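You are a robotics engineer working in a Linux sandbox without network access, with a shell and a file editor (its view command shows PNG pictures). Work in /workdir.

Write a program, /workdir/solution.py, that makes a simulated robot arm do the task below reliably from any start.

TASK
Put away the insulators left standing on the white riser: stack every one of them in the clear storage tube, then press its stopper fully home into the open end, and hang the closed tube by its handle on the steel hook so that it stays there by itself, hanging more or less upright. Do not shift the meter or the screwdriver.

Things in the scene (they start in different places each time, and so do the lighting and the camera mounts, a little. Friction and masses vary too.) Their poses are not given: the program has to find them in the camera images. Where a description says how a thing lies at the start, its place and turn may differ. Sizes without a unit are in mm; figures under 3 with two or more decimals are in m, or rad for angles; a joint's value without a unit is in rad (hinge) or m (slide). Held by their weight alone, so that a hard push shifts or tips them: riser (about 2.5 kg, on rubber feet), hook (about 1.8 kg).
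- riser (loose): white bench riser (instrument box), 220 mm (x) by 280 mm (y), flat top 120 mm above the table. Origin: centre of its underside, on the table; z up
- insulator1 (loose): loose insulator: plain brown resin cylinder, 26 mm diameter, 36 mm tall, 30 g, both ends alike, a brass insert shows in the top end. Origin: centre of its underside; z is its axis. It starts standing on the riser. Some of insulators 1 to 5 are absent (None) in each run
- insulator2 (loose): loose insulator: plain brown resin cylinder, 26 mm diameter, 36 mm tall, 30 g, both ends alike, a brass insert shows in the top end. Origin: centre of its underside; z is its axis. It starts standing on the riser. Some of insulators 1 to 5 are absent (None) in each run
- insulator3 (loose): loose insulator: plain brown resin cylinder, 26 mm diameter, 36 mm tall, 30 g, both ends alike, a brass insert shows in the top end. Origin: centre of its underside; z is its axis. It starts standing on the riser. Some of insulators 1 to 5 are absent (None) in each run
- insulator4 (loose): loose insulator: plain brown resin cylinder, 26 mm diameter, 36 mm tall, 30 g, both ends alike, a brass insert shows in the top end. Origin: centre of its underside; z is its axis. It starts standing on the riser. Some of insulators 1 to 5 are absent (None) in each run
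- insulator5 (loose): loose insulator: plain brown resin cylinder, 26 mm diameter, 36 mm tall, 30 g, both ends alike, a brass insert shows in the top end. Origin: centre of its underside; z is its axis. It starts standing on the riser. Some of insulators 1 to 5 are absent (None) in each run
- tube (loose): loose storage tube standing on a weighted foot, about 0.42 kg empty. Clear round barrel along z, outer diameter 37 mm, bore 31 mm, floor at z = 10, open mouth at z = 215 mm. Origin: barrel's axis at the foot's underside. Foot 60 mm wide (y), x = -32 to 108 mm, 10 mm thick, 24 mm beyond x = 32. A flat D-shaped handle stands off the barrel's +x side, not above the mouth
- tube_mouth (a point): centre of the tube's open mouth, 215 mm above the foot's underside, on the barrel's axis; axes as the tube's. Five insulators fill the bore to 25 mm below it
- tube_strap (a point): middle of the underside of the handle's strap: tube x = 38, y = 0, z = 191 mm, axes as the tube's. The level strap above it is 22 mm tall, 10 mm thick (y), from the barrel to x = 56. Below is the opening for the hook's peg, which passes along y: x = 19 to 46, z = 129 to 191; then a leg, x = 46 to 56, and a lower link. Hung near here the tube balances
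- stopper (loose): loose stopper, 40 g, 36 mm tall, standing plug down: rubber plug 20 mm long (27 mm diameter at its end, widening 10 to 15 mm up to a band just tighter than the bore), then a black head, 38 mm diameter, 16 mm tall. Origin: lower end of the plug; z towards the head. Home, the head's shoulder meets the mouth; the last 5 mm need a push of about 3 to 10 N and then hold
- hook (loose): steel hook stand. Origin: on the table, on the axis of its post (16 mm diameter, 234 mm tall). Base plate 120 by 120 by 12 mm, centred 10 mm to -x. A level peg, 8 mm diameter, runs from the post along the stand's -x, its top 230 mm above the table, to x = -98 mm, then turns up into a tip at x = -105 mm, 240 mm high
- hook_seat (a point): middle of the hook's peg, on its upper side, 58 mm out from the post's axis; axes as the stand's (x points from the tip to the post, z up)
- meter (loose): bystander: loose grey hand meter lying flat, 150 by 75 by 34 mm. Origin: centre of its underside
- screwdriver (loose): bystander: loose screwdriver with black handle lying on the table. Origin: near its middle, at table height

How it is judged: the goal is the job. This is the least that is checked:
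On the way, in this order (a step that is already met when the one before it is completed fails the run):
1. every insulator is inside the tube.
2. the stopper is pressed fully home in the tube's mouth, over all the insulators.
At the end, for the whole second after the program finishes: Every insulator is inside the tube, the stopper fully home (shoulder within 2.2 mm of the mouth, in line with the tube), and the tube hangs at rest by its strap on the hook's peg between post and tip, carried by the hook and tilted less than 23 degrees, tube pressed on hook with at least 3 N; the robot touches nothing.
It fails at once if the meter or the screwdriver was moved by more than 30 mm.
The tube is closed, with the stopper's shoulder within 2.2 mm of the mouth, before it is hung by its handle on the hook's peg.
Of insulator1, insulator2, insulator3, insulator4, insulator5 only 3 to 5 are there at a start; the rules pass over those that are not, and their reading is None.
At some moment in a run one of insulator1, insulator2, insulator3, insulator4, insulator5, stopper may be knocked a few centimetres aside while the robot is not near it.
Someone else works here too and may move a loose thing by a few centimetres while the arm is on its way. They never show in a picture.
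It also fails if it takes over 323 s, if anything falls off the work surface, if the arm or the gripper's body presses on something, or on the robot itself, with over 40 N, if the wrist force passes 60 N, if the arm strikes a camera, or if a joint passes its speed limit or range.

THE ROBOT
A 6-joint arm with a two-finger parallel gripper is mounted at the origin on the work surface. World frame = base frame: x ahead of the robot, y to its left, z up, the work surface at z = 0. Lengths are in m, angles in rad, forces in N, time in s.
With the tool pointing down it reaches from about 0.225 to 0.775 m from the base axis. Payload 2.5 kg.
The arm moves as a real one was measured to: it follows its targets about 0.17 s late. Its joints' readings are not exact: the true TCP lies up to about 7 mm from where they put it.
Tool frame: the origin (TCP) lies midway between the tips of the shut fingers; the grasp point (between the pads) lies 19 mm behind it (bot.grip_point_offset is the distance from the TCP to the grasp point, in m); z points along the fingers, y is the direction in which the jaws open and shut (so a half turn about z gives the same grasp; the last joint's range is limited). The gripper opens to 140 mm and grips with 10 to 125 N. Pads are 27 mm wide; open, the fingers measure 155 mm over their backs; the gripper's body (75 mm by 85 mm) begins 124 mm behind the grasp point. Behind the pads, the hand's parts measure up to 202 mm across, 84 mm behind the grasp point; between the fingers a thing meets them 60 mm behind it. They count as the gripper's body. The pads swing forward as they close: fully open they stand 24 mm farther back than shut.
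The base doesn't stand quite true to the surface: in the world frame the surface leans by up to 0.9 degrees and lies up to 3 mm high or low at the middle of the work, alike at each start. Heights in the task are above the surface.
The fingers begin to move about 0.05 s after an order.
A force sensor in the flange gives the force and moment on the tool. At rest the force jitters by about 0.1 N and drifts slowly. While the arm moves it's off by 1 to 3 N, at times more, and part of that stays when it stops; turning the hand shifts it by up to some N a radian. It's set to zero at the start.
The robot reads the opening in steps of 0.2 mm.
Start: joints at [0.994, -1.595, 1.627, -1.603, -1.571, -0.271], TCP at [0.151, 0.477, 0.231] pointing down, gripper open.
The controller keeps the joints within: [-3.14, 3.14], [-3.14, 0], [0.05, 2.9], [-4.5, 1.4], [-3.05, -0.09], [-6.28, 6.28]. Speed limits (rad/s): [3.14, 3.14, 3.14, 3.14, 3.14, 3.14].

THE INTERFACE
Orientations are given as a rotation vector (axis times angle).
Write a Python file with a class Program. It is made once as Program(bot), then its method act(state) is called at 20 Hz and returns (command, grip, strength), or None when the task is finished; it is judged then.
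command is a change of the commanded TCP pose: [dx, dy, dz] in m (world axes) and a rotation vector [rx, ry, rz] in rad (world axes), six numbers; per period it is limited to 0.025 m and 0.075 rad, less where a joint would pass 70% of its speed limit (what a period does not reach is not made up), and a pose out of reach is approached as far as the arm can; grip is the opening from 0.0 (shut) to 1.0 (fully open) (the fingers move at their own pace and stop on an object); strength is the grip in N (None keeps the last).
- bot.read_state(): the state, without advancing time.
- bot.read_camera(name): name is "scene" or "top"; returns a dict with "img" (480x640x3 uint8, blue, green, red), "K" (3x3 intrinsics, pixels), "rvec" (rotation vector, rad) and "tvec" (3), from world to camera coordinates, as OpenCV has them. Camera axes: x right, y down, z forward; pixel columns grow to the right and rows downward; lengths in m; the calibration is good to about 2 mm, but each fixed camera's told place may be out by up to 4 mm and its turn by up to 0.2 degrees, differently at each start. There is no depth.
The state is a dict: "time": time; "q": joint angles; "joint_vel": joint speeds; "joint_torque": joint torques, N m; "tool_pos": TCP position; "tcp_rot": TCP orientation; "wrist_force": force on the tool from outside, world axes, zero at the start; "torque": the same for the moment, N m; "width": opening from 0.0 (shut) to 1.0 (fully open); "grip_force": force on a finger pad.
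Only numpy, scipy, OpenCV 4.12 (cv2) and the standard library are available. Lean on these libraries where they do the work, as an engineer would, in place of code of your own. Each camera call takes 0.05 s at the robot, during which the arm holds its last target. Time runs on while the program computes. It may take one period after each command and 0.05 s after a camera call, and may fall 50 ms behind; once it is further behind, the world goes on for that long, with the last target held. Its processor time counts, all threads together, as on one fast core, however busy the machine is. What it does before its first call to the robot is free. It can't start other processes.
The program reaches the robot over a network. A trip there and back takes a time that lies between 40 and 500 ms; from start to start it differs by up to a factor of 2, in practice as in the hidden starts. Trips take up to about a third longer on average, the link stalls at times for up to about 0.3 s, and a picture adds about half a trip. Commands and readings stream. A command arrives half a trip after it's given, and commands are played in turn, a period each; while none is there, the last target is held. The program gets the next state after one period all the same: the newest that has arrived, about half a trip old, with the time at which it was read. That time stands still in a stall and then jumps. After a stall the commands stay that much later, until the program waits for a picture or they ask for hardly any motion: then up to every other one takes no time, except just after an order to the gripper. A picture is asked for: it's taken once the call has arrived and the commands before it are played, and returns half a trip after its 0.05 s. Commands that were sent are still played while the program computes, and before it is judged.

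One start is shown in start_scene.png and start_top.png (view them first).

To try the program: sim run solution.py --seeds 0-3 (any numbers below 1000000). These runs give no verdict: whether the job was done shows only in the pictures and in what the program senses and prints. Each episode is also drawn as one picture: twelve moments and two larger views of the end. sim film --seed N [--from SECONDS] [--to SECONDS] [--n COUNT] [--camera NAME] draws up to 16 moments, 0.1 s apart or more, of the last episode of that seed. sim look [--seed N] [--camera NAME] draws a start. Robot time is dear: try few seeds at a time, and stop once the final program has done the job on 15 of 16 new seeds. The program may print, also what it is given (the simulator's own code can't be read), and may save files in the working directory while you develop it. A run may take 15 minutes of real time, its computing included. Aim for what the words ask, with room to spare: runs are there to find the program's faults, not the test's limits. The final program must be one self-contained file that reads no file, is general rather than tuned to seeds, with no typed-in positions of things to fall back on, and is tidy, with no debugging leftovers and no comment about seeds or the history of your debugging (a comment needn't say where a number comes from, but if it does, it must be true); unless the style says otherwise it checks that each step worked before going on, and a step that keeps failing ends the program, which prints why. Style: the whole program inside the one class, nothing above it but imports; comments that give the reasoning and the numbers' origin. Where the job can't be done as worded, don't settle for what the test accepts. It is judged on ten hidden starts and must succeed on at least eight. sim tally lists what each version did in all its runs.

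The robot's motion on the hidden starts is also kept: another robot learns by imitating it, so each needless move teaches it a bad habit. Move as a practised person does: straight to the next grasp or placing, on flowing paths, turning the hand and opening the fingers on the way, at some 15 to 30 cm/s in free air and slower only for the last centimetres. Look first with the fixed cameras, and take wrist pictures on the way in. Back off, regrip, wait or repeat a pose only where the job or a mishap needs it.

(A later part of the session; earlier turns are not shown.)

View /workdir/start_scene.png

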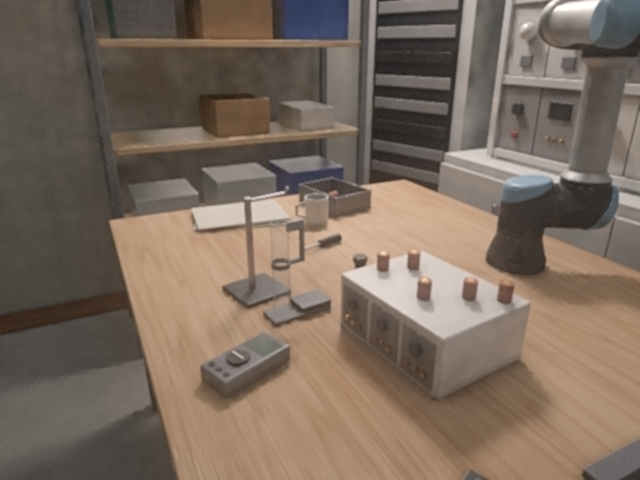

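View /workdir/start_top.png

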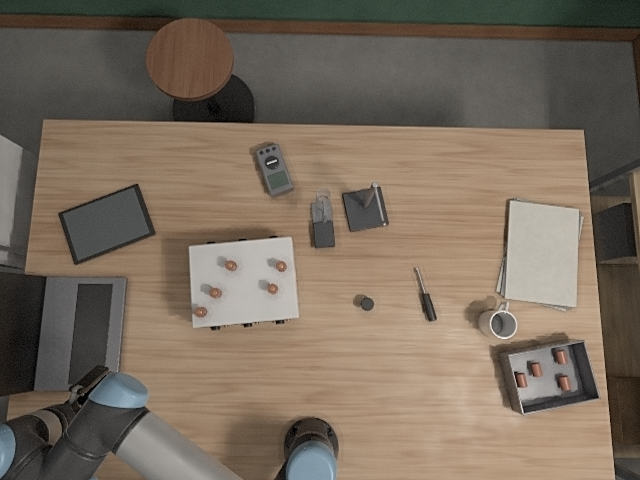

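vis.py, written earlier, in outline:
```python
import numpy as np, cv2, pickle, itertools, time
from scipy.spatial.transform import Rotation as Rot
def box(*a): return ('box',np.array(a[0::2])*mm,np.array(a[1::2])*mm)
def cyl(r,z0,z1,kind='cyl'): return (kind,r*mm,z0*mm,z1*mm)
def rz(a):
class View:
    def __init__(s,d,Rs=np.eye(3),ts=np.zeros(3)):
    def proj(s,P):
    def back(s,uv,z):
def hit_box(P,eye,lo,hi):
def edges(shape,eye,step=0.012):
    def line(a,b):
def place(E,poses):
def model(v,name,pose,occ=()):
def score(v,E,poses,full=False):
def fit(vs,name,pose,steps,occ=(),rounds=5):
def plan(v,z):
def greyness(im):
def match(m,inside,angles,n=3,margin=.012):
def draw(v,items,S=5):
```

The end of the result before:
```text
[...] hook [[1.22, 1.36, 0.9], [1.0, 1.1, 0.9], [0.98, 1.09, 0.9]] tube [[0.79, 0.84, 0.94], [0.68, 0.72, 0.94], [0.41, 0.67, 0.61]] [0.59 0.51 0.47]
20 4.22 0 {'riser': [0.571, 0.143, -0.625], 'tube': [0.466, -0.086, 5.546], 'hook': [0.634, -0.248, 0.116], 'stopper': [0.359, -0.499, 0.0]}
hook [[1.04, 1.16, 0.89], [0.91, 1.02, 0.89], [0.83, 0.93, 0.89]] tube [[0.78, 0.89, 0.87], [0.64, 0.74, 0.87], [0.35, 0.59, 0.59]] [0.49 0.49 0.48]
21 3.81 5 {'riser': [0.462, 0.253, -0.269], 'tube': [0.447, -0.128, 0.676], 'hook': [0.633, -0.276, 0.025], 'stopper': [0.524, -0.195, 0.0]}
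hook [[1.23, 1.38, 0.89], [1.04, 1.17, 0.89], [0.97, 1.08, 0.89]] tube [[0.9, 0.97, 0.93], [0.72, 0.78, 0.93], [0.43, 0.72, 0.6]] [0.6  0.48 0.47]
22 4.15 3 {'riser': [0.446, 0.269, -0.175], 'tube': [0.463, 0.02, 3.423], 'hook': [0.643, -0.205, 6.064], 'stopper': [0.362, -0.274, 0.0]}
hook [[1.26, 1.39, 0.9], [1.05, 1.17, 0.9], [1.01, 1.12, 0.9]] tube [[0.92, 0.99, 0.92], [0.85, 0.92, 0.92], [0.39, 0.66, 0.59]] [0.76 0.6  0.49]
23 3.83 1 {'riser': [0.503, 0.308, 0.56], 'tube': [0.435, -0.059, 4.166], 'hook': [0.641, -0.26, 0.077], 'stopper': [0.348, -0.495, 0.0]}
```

```bash
cd /workdir; cat > v3.py <<'E'
from vis import *
O=pickle.load(open('O.pkl','rb'))
rows=[]
for k in (9,16,5,14):
    d=pickle.load(open('d/%03d.pkl'%k,'rb')); o=O[k]; row=[]
    for n in('top','scene'):
        v=View(d[n]); occ=[('riser',o['riser'])]
        p=o['tube']
        if n=='scene': p,q=fit([v],'tube',p,[.003,.003,0,0],occ); print(k,p-o['tube'],q)
        c=v.proj(p[:3]+[0,0,.11]); S=7 if n=='top' else 4; h=490//2
        for it in([],[('tube',p,occ)]):
            im=draw(v,it,S); x,y=(c*S).astype(int); row.append(im[y-h:y+h,x-h:x+h])
    rows.append(np.hstack(row))
cv2.imwrite('pics/z.png',np.vstack(rows))
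for k in (1,7,14,19,21):
    d=pickle.load(open('d/%03d.pkl'%k,'rb'))
    im=d['top']['img'][180:340,150:320].astype(float)
    red=(im[...,2]-im[...,1])/(im.sum(-1)+20); print(np.percentile(red,[10,50,90,97,99,99.5,99.9]).round(3))
E
python3 v3.py
```

View /workdir/pics/z.png

```text
9 [0.0045   0.003375 0.       0.      ] [0.8435690402984619]
16 [-0.00375   -0.0069375  0.         0.       ] [0.6801802515983582]
5 [0.00525   0.0001875 0.        0.       ] [0.6789266467094421]
14 [0.009     0.0076875 0.        0.       ] [0.7321791648864746]
[0.007 0.063 0.074 0.079 0.087 0.094 0.125]
[0.013 0.054 0.063 0.068 0.077 0.091 0.104]
[0.    0.049 0.058 0.063 0.08  0.098 0.133]
[0.013 0.062 0.072 0.076 0.082 0.092 0.104]
[0.008 0.054 0.069 0.076 0.096 0.109 0.167]
```

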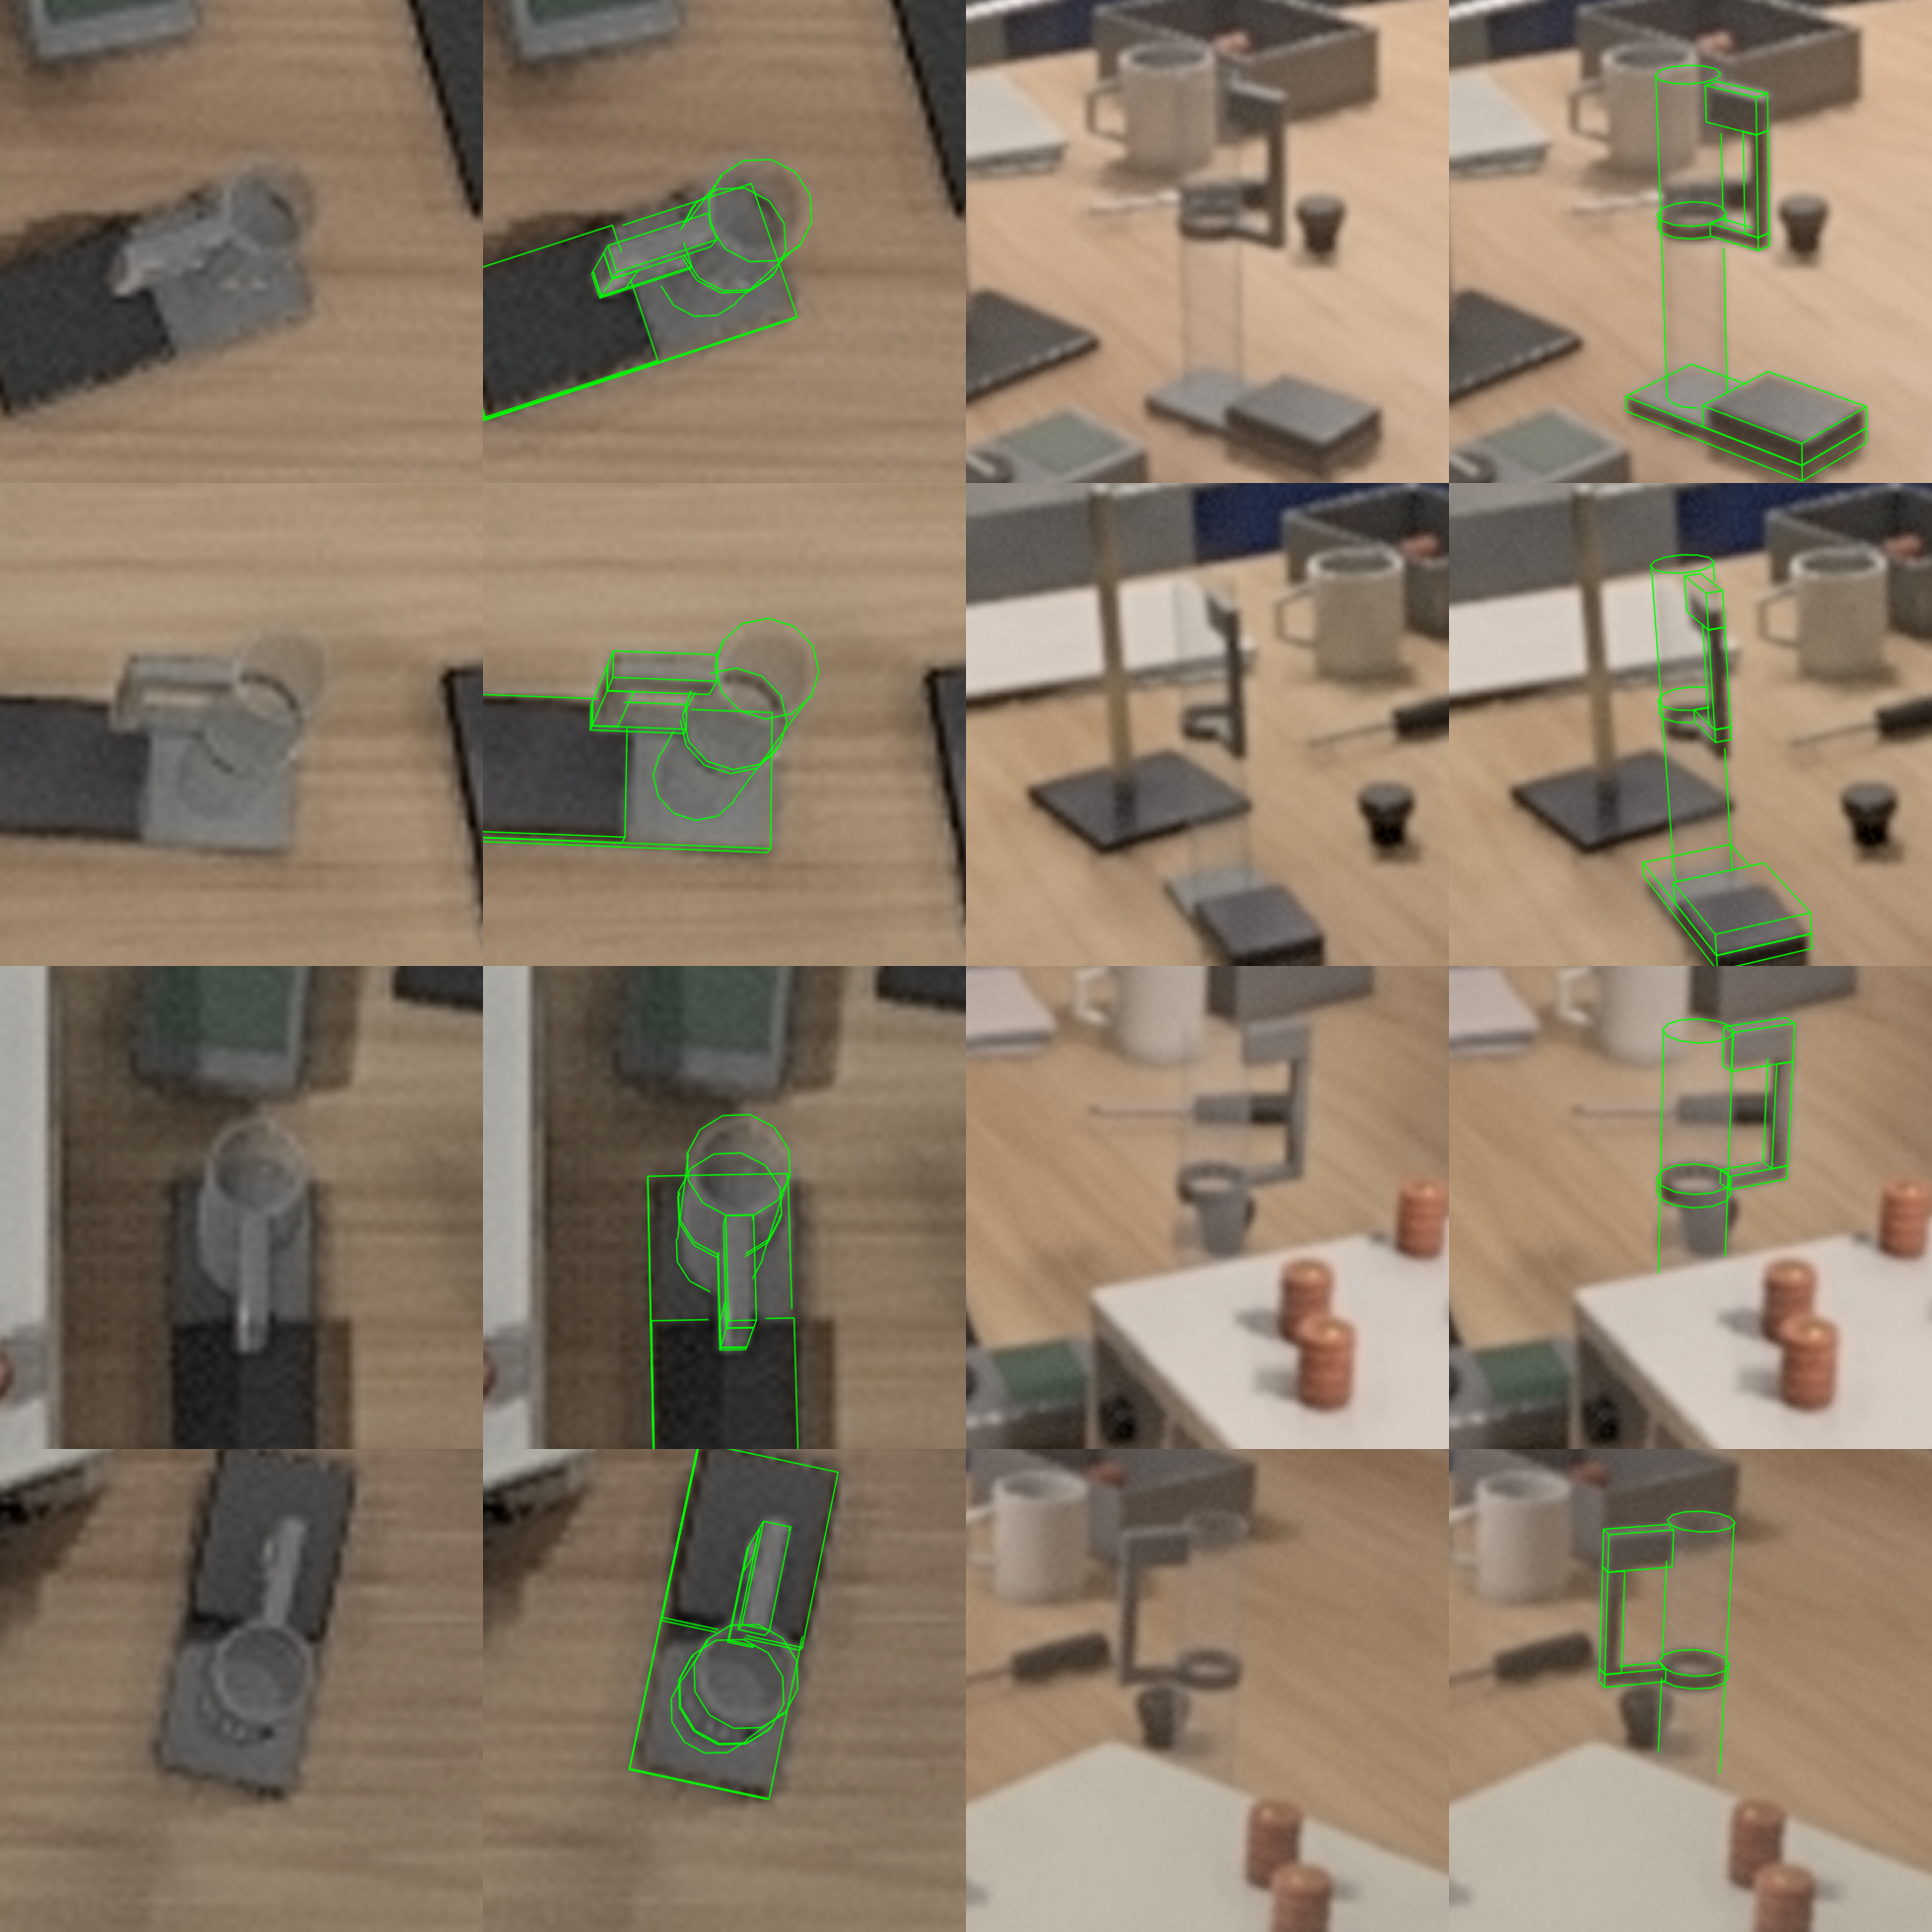

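```bash
cd /workdir; cat > tri.py <<'E'
from vis import *
import sys
O=pickle.load(open('O.pkl','rb'))
def insul(T,riser):
    top=np.array([[-1,-1],[1,-1],[1,1],[-1,1]])*[.106,.136]; P=np.c_[top,[.12]*4]@rz(riser[3]).T+riser[:3]
    m=np.zeros((480,640),np.uint8); cv2.fillConvexPoly(m,np.round(T.proj(P)).astype(np.int32),1)
    im=cv2.GaussianBlur(T.img.astype(np.float32),(0,0),1); s=(im[...,2]-im[...,0])/(im.sum(-1)+20); s-=np.median(s[m>0])
    b=cv2.morphologyEx(((s>.08)&(m>0)).astype(np.uint8),cv2.MORPH_OPEN,np.ones((4,4)))
    n,l,st,ce=cv2.connectedComponentsWithStats(b)
    return [fit([T],'ins',np.r_[T.back(ce[k],.138)[:2],.12,0],[.002,.002,0,0])[0] for k in range(1,n) if st[k,4]>25],st[1:,4]
def rayfit(v,name,pose,occ,cz,w=9):
    E=model(v,name,pose,occ); p=pose.copy()
    for st,n in((.001,w),(.00025,4)):
        g=np.stack(np.meshgrid(*[np.arange(-n,n+1)*st]*2),-1).reshape(-1,2)
        P=p+np.c_[g@v.R[:2],0*g[:,0]]; p=P[score(v,E,P).argmax()]
    return p[:3]
R=[]
for k in range(24):
    d=pickle.load(open('d/%03d.pkl'%k,'rb')); T=View(d['top']); S=View(d['scene']); o=O[k]
    o['ins'],ar=insul(T,o['riser']); occ=[('riser',o['riser'])]; s=''
    for n,p in [(n,o[n]) for n in('riser','hook','tube')]+[('ins',p) for p in o['ins']]:
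        q=rayfit(S,n,p,occ if n in('tube','hook') else (),0)
        cz=np.array([0,0,dict(riser=.1,hook=.05,tube=.05,ins=.018)[n]])
        a=p[:3]+cz-T.c; a/=np.linalg.norm(a); b=q+cz-S.c; b/=np.linalg.norm(b); c=np.cross(a,b); c/=np.linalg.norm(c)
        t=np.linalg.solve(np.c_[a,-b,c],q-p[:3]); dz=t[0]*a[2]
        R.append((k,'riser hook tube ins'.split().index(n),p[0],p[1],dz,t[2])); s+=' %s %5.1f %5.1f |'%(n[0],dz*1e3,t[2]*1e3)
    print(k,s,ar)
R=np.array(R); pickle.dump(O,open('O.pkl','wb'))
from scipy.optimize import least_squares
A=np.c_[np.ones(len(R)),R[:,2]-.55,R[:,3]]
for col in(4,5):
  r=least_squares(lambda x:A@x-R[:,col],np.zeros(3),loss='soft_l1',f_scale=.002); print(r.x,[np.median((R[:,col]-A@r.x)[R[:,1]==i]).round(4) for i in range(4)])
E
OMP_NUM_THREADS=1 python3 tri.py
```

```text
0  r  -6.0  -7.3 | h  -4.1  -3.5 | t  -4.9  -3.0 | i  -7.0  -7.6 | i  -7.2  -6.3 | i  -6.4  -7.1 | i  -7.7  -5.5 | i  -7.2  -5.1 | [64 84 70 65 72]
1  r  -0.2   6.8 | h   7.1   3.9 | t   2.7   4.8 | i   2.0   5.0 | i   2.4   4.2 | i   2.1   4.8 | i   1.2   4.9 | i   2.3   4.8 | [70 70 68 72 64]
2  r  -3.7  -0.4 | h   0.3  -0.1 | t  -0.8   0.1 | i  -4.2   2.2 | i  -6.5   1.6 | i  -4.7   0.9 | i  -5.8   1.4 | i  -6.1   1.8 | [63 56 66 62 59]
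3  r  -8.3   7.1 | h  -3.7   7.2 | t  -3.9   8.4 | i  -6.5   6.5 | i  -5.4   6.5 | i  -6.9   4.9 | i  -7.7   4.5 | i  -7.3   5.7 | [86 73 81 79 71]
4  r  -4.6  -0.7 | h   1.0  -5.0 | t  -1.1  -1.3 | i  -4.9  -0.1 | i  -3.8  -0.6 | i  -4.9   0.3 | i  -4.3  -0.1 | i  -2.3  -0.3 | [74 64 69 74 64]
5  r  -4.9  -2.9 | h  -0.5  -5.0 | t  -1.8  -4.3 | i  -2.6  -1.8 | i  -2.2  -2.4 | i  -3.1  -2.2 | i  -3.3  -1.9 | i  -2.9  -3.1 | [83 73 83 76 71]
6  r  -7.1   1.8 | h   3.0   1.6 | t  -1.7   2.6 | i  -5.2   0.4 | i  -7.8   1.2 | i  -7.1   1.5 | i  -6.1   1.9 | [81 94 91 81]
7  r  -5.8  -2.6 | h   1.2  -4.5 | t  -2.8  -3.7 | i  -5.5  -3.5 | i  -3.7  -4.5 | i  -4.4  -3.9 | [74 63 60]
8  r  -3.5   5.5 | h   3.4   5.4 | t  -2.5   5.1 | i  -3.2   6.9 | i  -1.6   7.9 | i  -3.4   6.1 | [75 70 75]
9  r  -7.1  -0.6 | h   1.8   0.4 | t  -2.5  -2.0 | i  -6.3   1.5 | i  -7.1   1.1 | i  -5.3   0.6 | i  -7.2   0.3 | [78 89 80 96]
10  r  -8.9   0.7 | h  -1.7  -0.1 | t  -2.4   2.8 | i  -5.8   2.0 | i  -5.6   1.1 | i  -5.4   2.3 | [68 59 62]
11  r  -5.8  -4.3 | h  -1.6  -4.7 | t  -3.2  -3.8 | i  -4.8  -4.4 | i  -5.5  -3.2 | i  -4.6  -4.6 | i  -4.6  -3.5 | i  -3.5  -3.0 | [63 67 59 69 59]
12  r  -5.1   0.3 | h   2.0  -0.8 | t  -2.6   4.6 | i  -3.1   0.3 | i  -5.5  -0.3 | i  -3.9  -1.5 | i  -6.4  -0.5 | [64 69 62 72]
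13  r  -4.1   3.8 | h   6.9   2.6 | t   1.9   3.8 | i  -1.2   3.8 | i  -1.2   3.6 | i  -1.3   3.5 | [61 53 49]
14  r  -7.3  -4.0 | h  -7.9  -0.7 | t  -4.8  -3.4 | i  -4.5  -2.0 | i  -4.9  -2.7 | i  -5.2  -2.4 | [74 73 78]
15  r  -6.1  -1.9 | h  -0.8   0.2 | t  -4.4   2.2 | i  -3.9   0.8 | i  -5.4  -1.0 | i  -6.2  -1.3 | [65 62 81]
16  r -10.0   1.1 | h  -5.1   1.3 | t  -7.7   3.2 | i  -9.6   1.8 | i -10.0   2.3 | i  -9.9   2.1 | i  -9.7   3.2 | i -10.1   3.6 | [86 67 75 84 77]
17  r  -7.8  -8.3 | h  -1.9  -9.8 | t  -1.9  -9.1 | i  -5.5  -8.3 | i  -5.4  -8.4 | i  -3.5  -9.2 | i  -5.3  -8.7 | [70 64 52 61]
18  r  -7.9   1.9 | h  -0.9   2.2 | t  -2.2   4.0 | i  -8.1   1.8 | i  -7.0   2.6 | i  -8.2   1.9 | i  -7.8   3.0 | i  -6.9   1.9 | [75 61 76 70 66]
19  r  -2.2   0.9 | h   3.8   0.5 | t   2.0   1.5 | i  -2.1   1.9 | i  -1.0   0.1 | i  -3.2   1.4 | i  -2.2   2.0 | [69 62 63 63]
20  r  -0.7   0.8 | h   3.9   0.8 | t   2.8   1.5 | i   2.2   1.2 | i   1.7   1.3 | i   1.4   1.4 | [28 51 56]
21  r  -4.7   0.1 | h   3.7   0.8 | t   0.4   2.5 | i  -3.3   0.1 | i  -3.1   0.7 | i  -1.8   0.6 | i  -4.0   0.7 | i  -4.1   1.6 | [74 70 71 74 74]
22  r  -6.5   6.0 | h   0.5   2.7 | t  -3.0   5.9 | i  -5.8   5.9 | i  -6.5   5.8 | i  -7.0   5.3 | i  -6.9   5.8 | i  -7.0   7.9 | [77 81 83 81 78]
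23  r  -6.9   0.6 | h  -1.9   3.5 | t  -3.7   5.4 | i  -5.8   4.9 | i  -6.2   4.8 | i  -6.1   4.8 | i  -7.3   4.1 | i  -7.7   4.4 | [79 83 76 98 96]
[-0.0029075   0.00804394 -0.00941615] [np.float64(-0.0005), np.float64(0.0001), np.float64(-0.0001), np.float64(-0.0001)]
[ 0.00071997 -0.00510055  0.00133   ] [np.float64(-0.0006), np.float64(0.0004), np.float64(0.0013), np.float64(0.0)]
```

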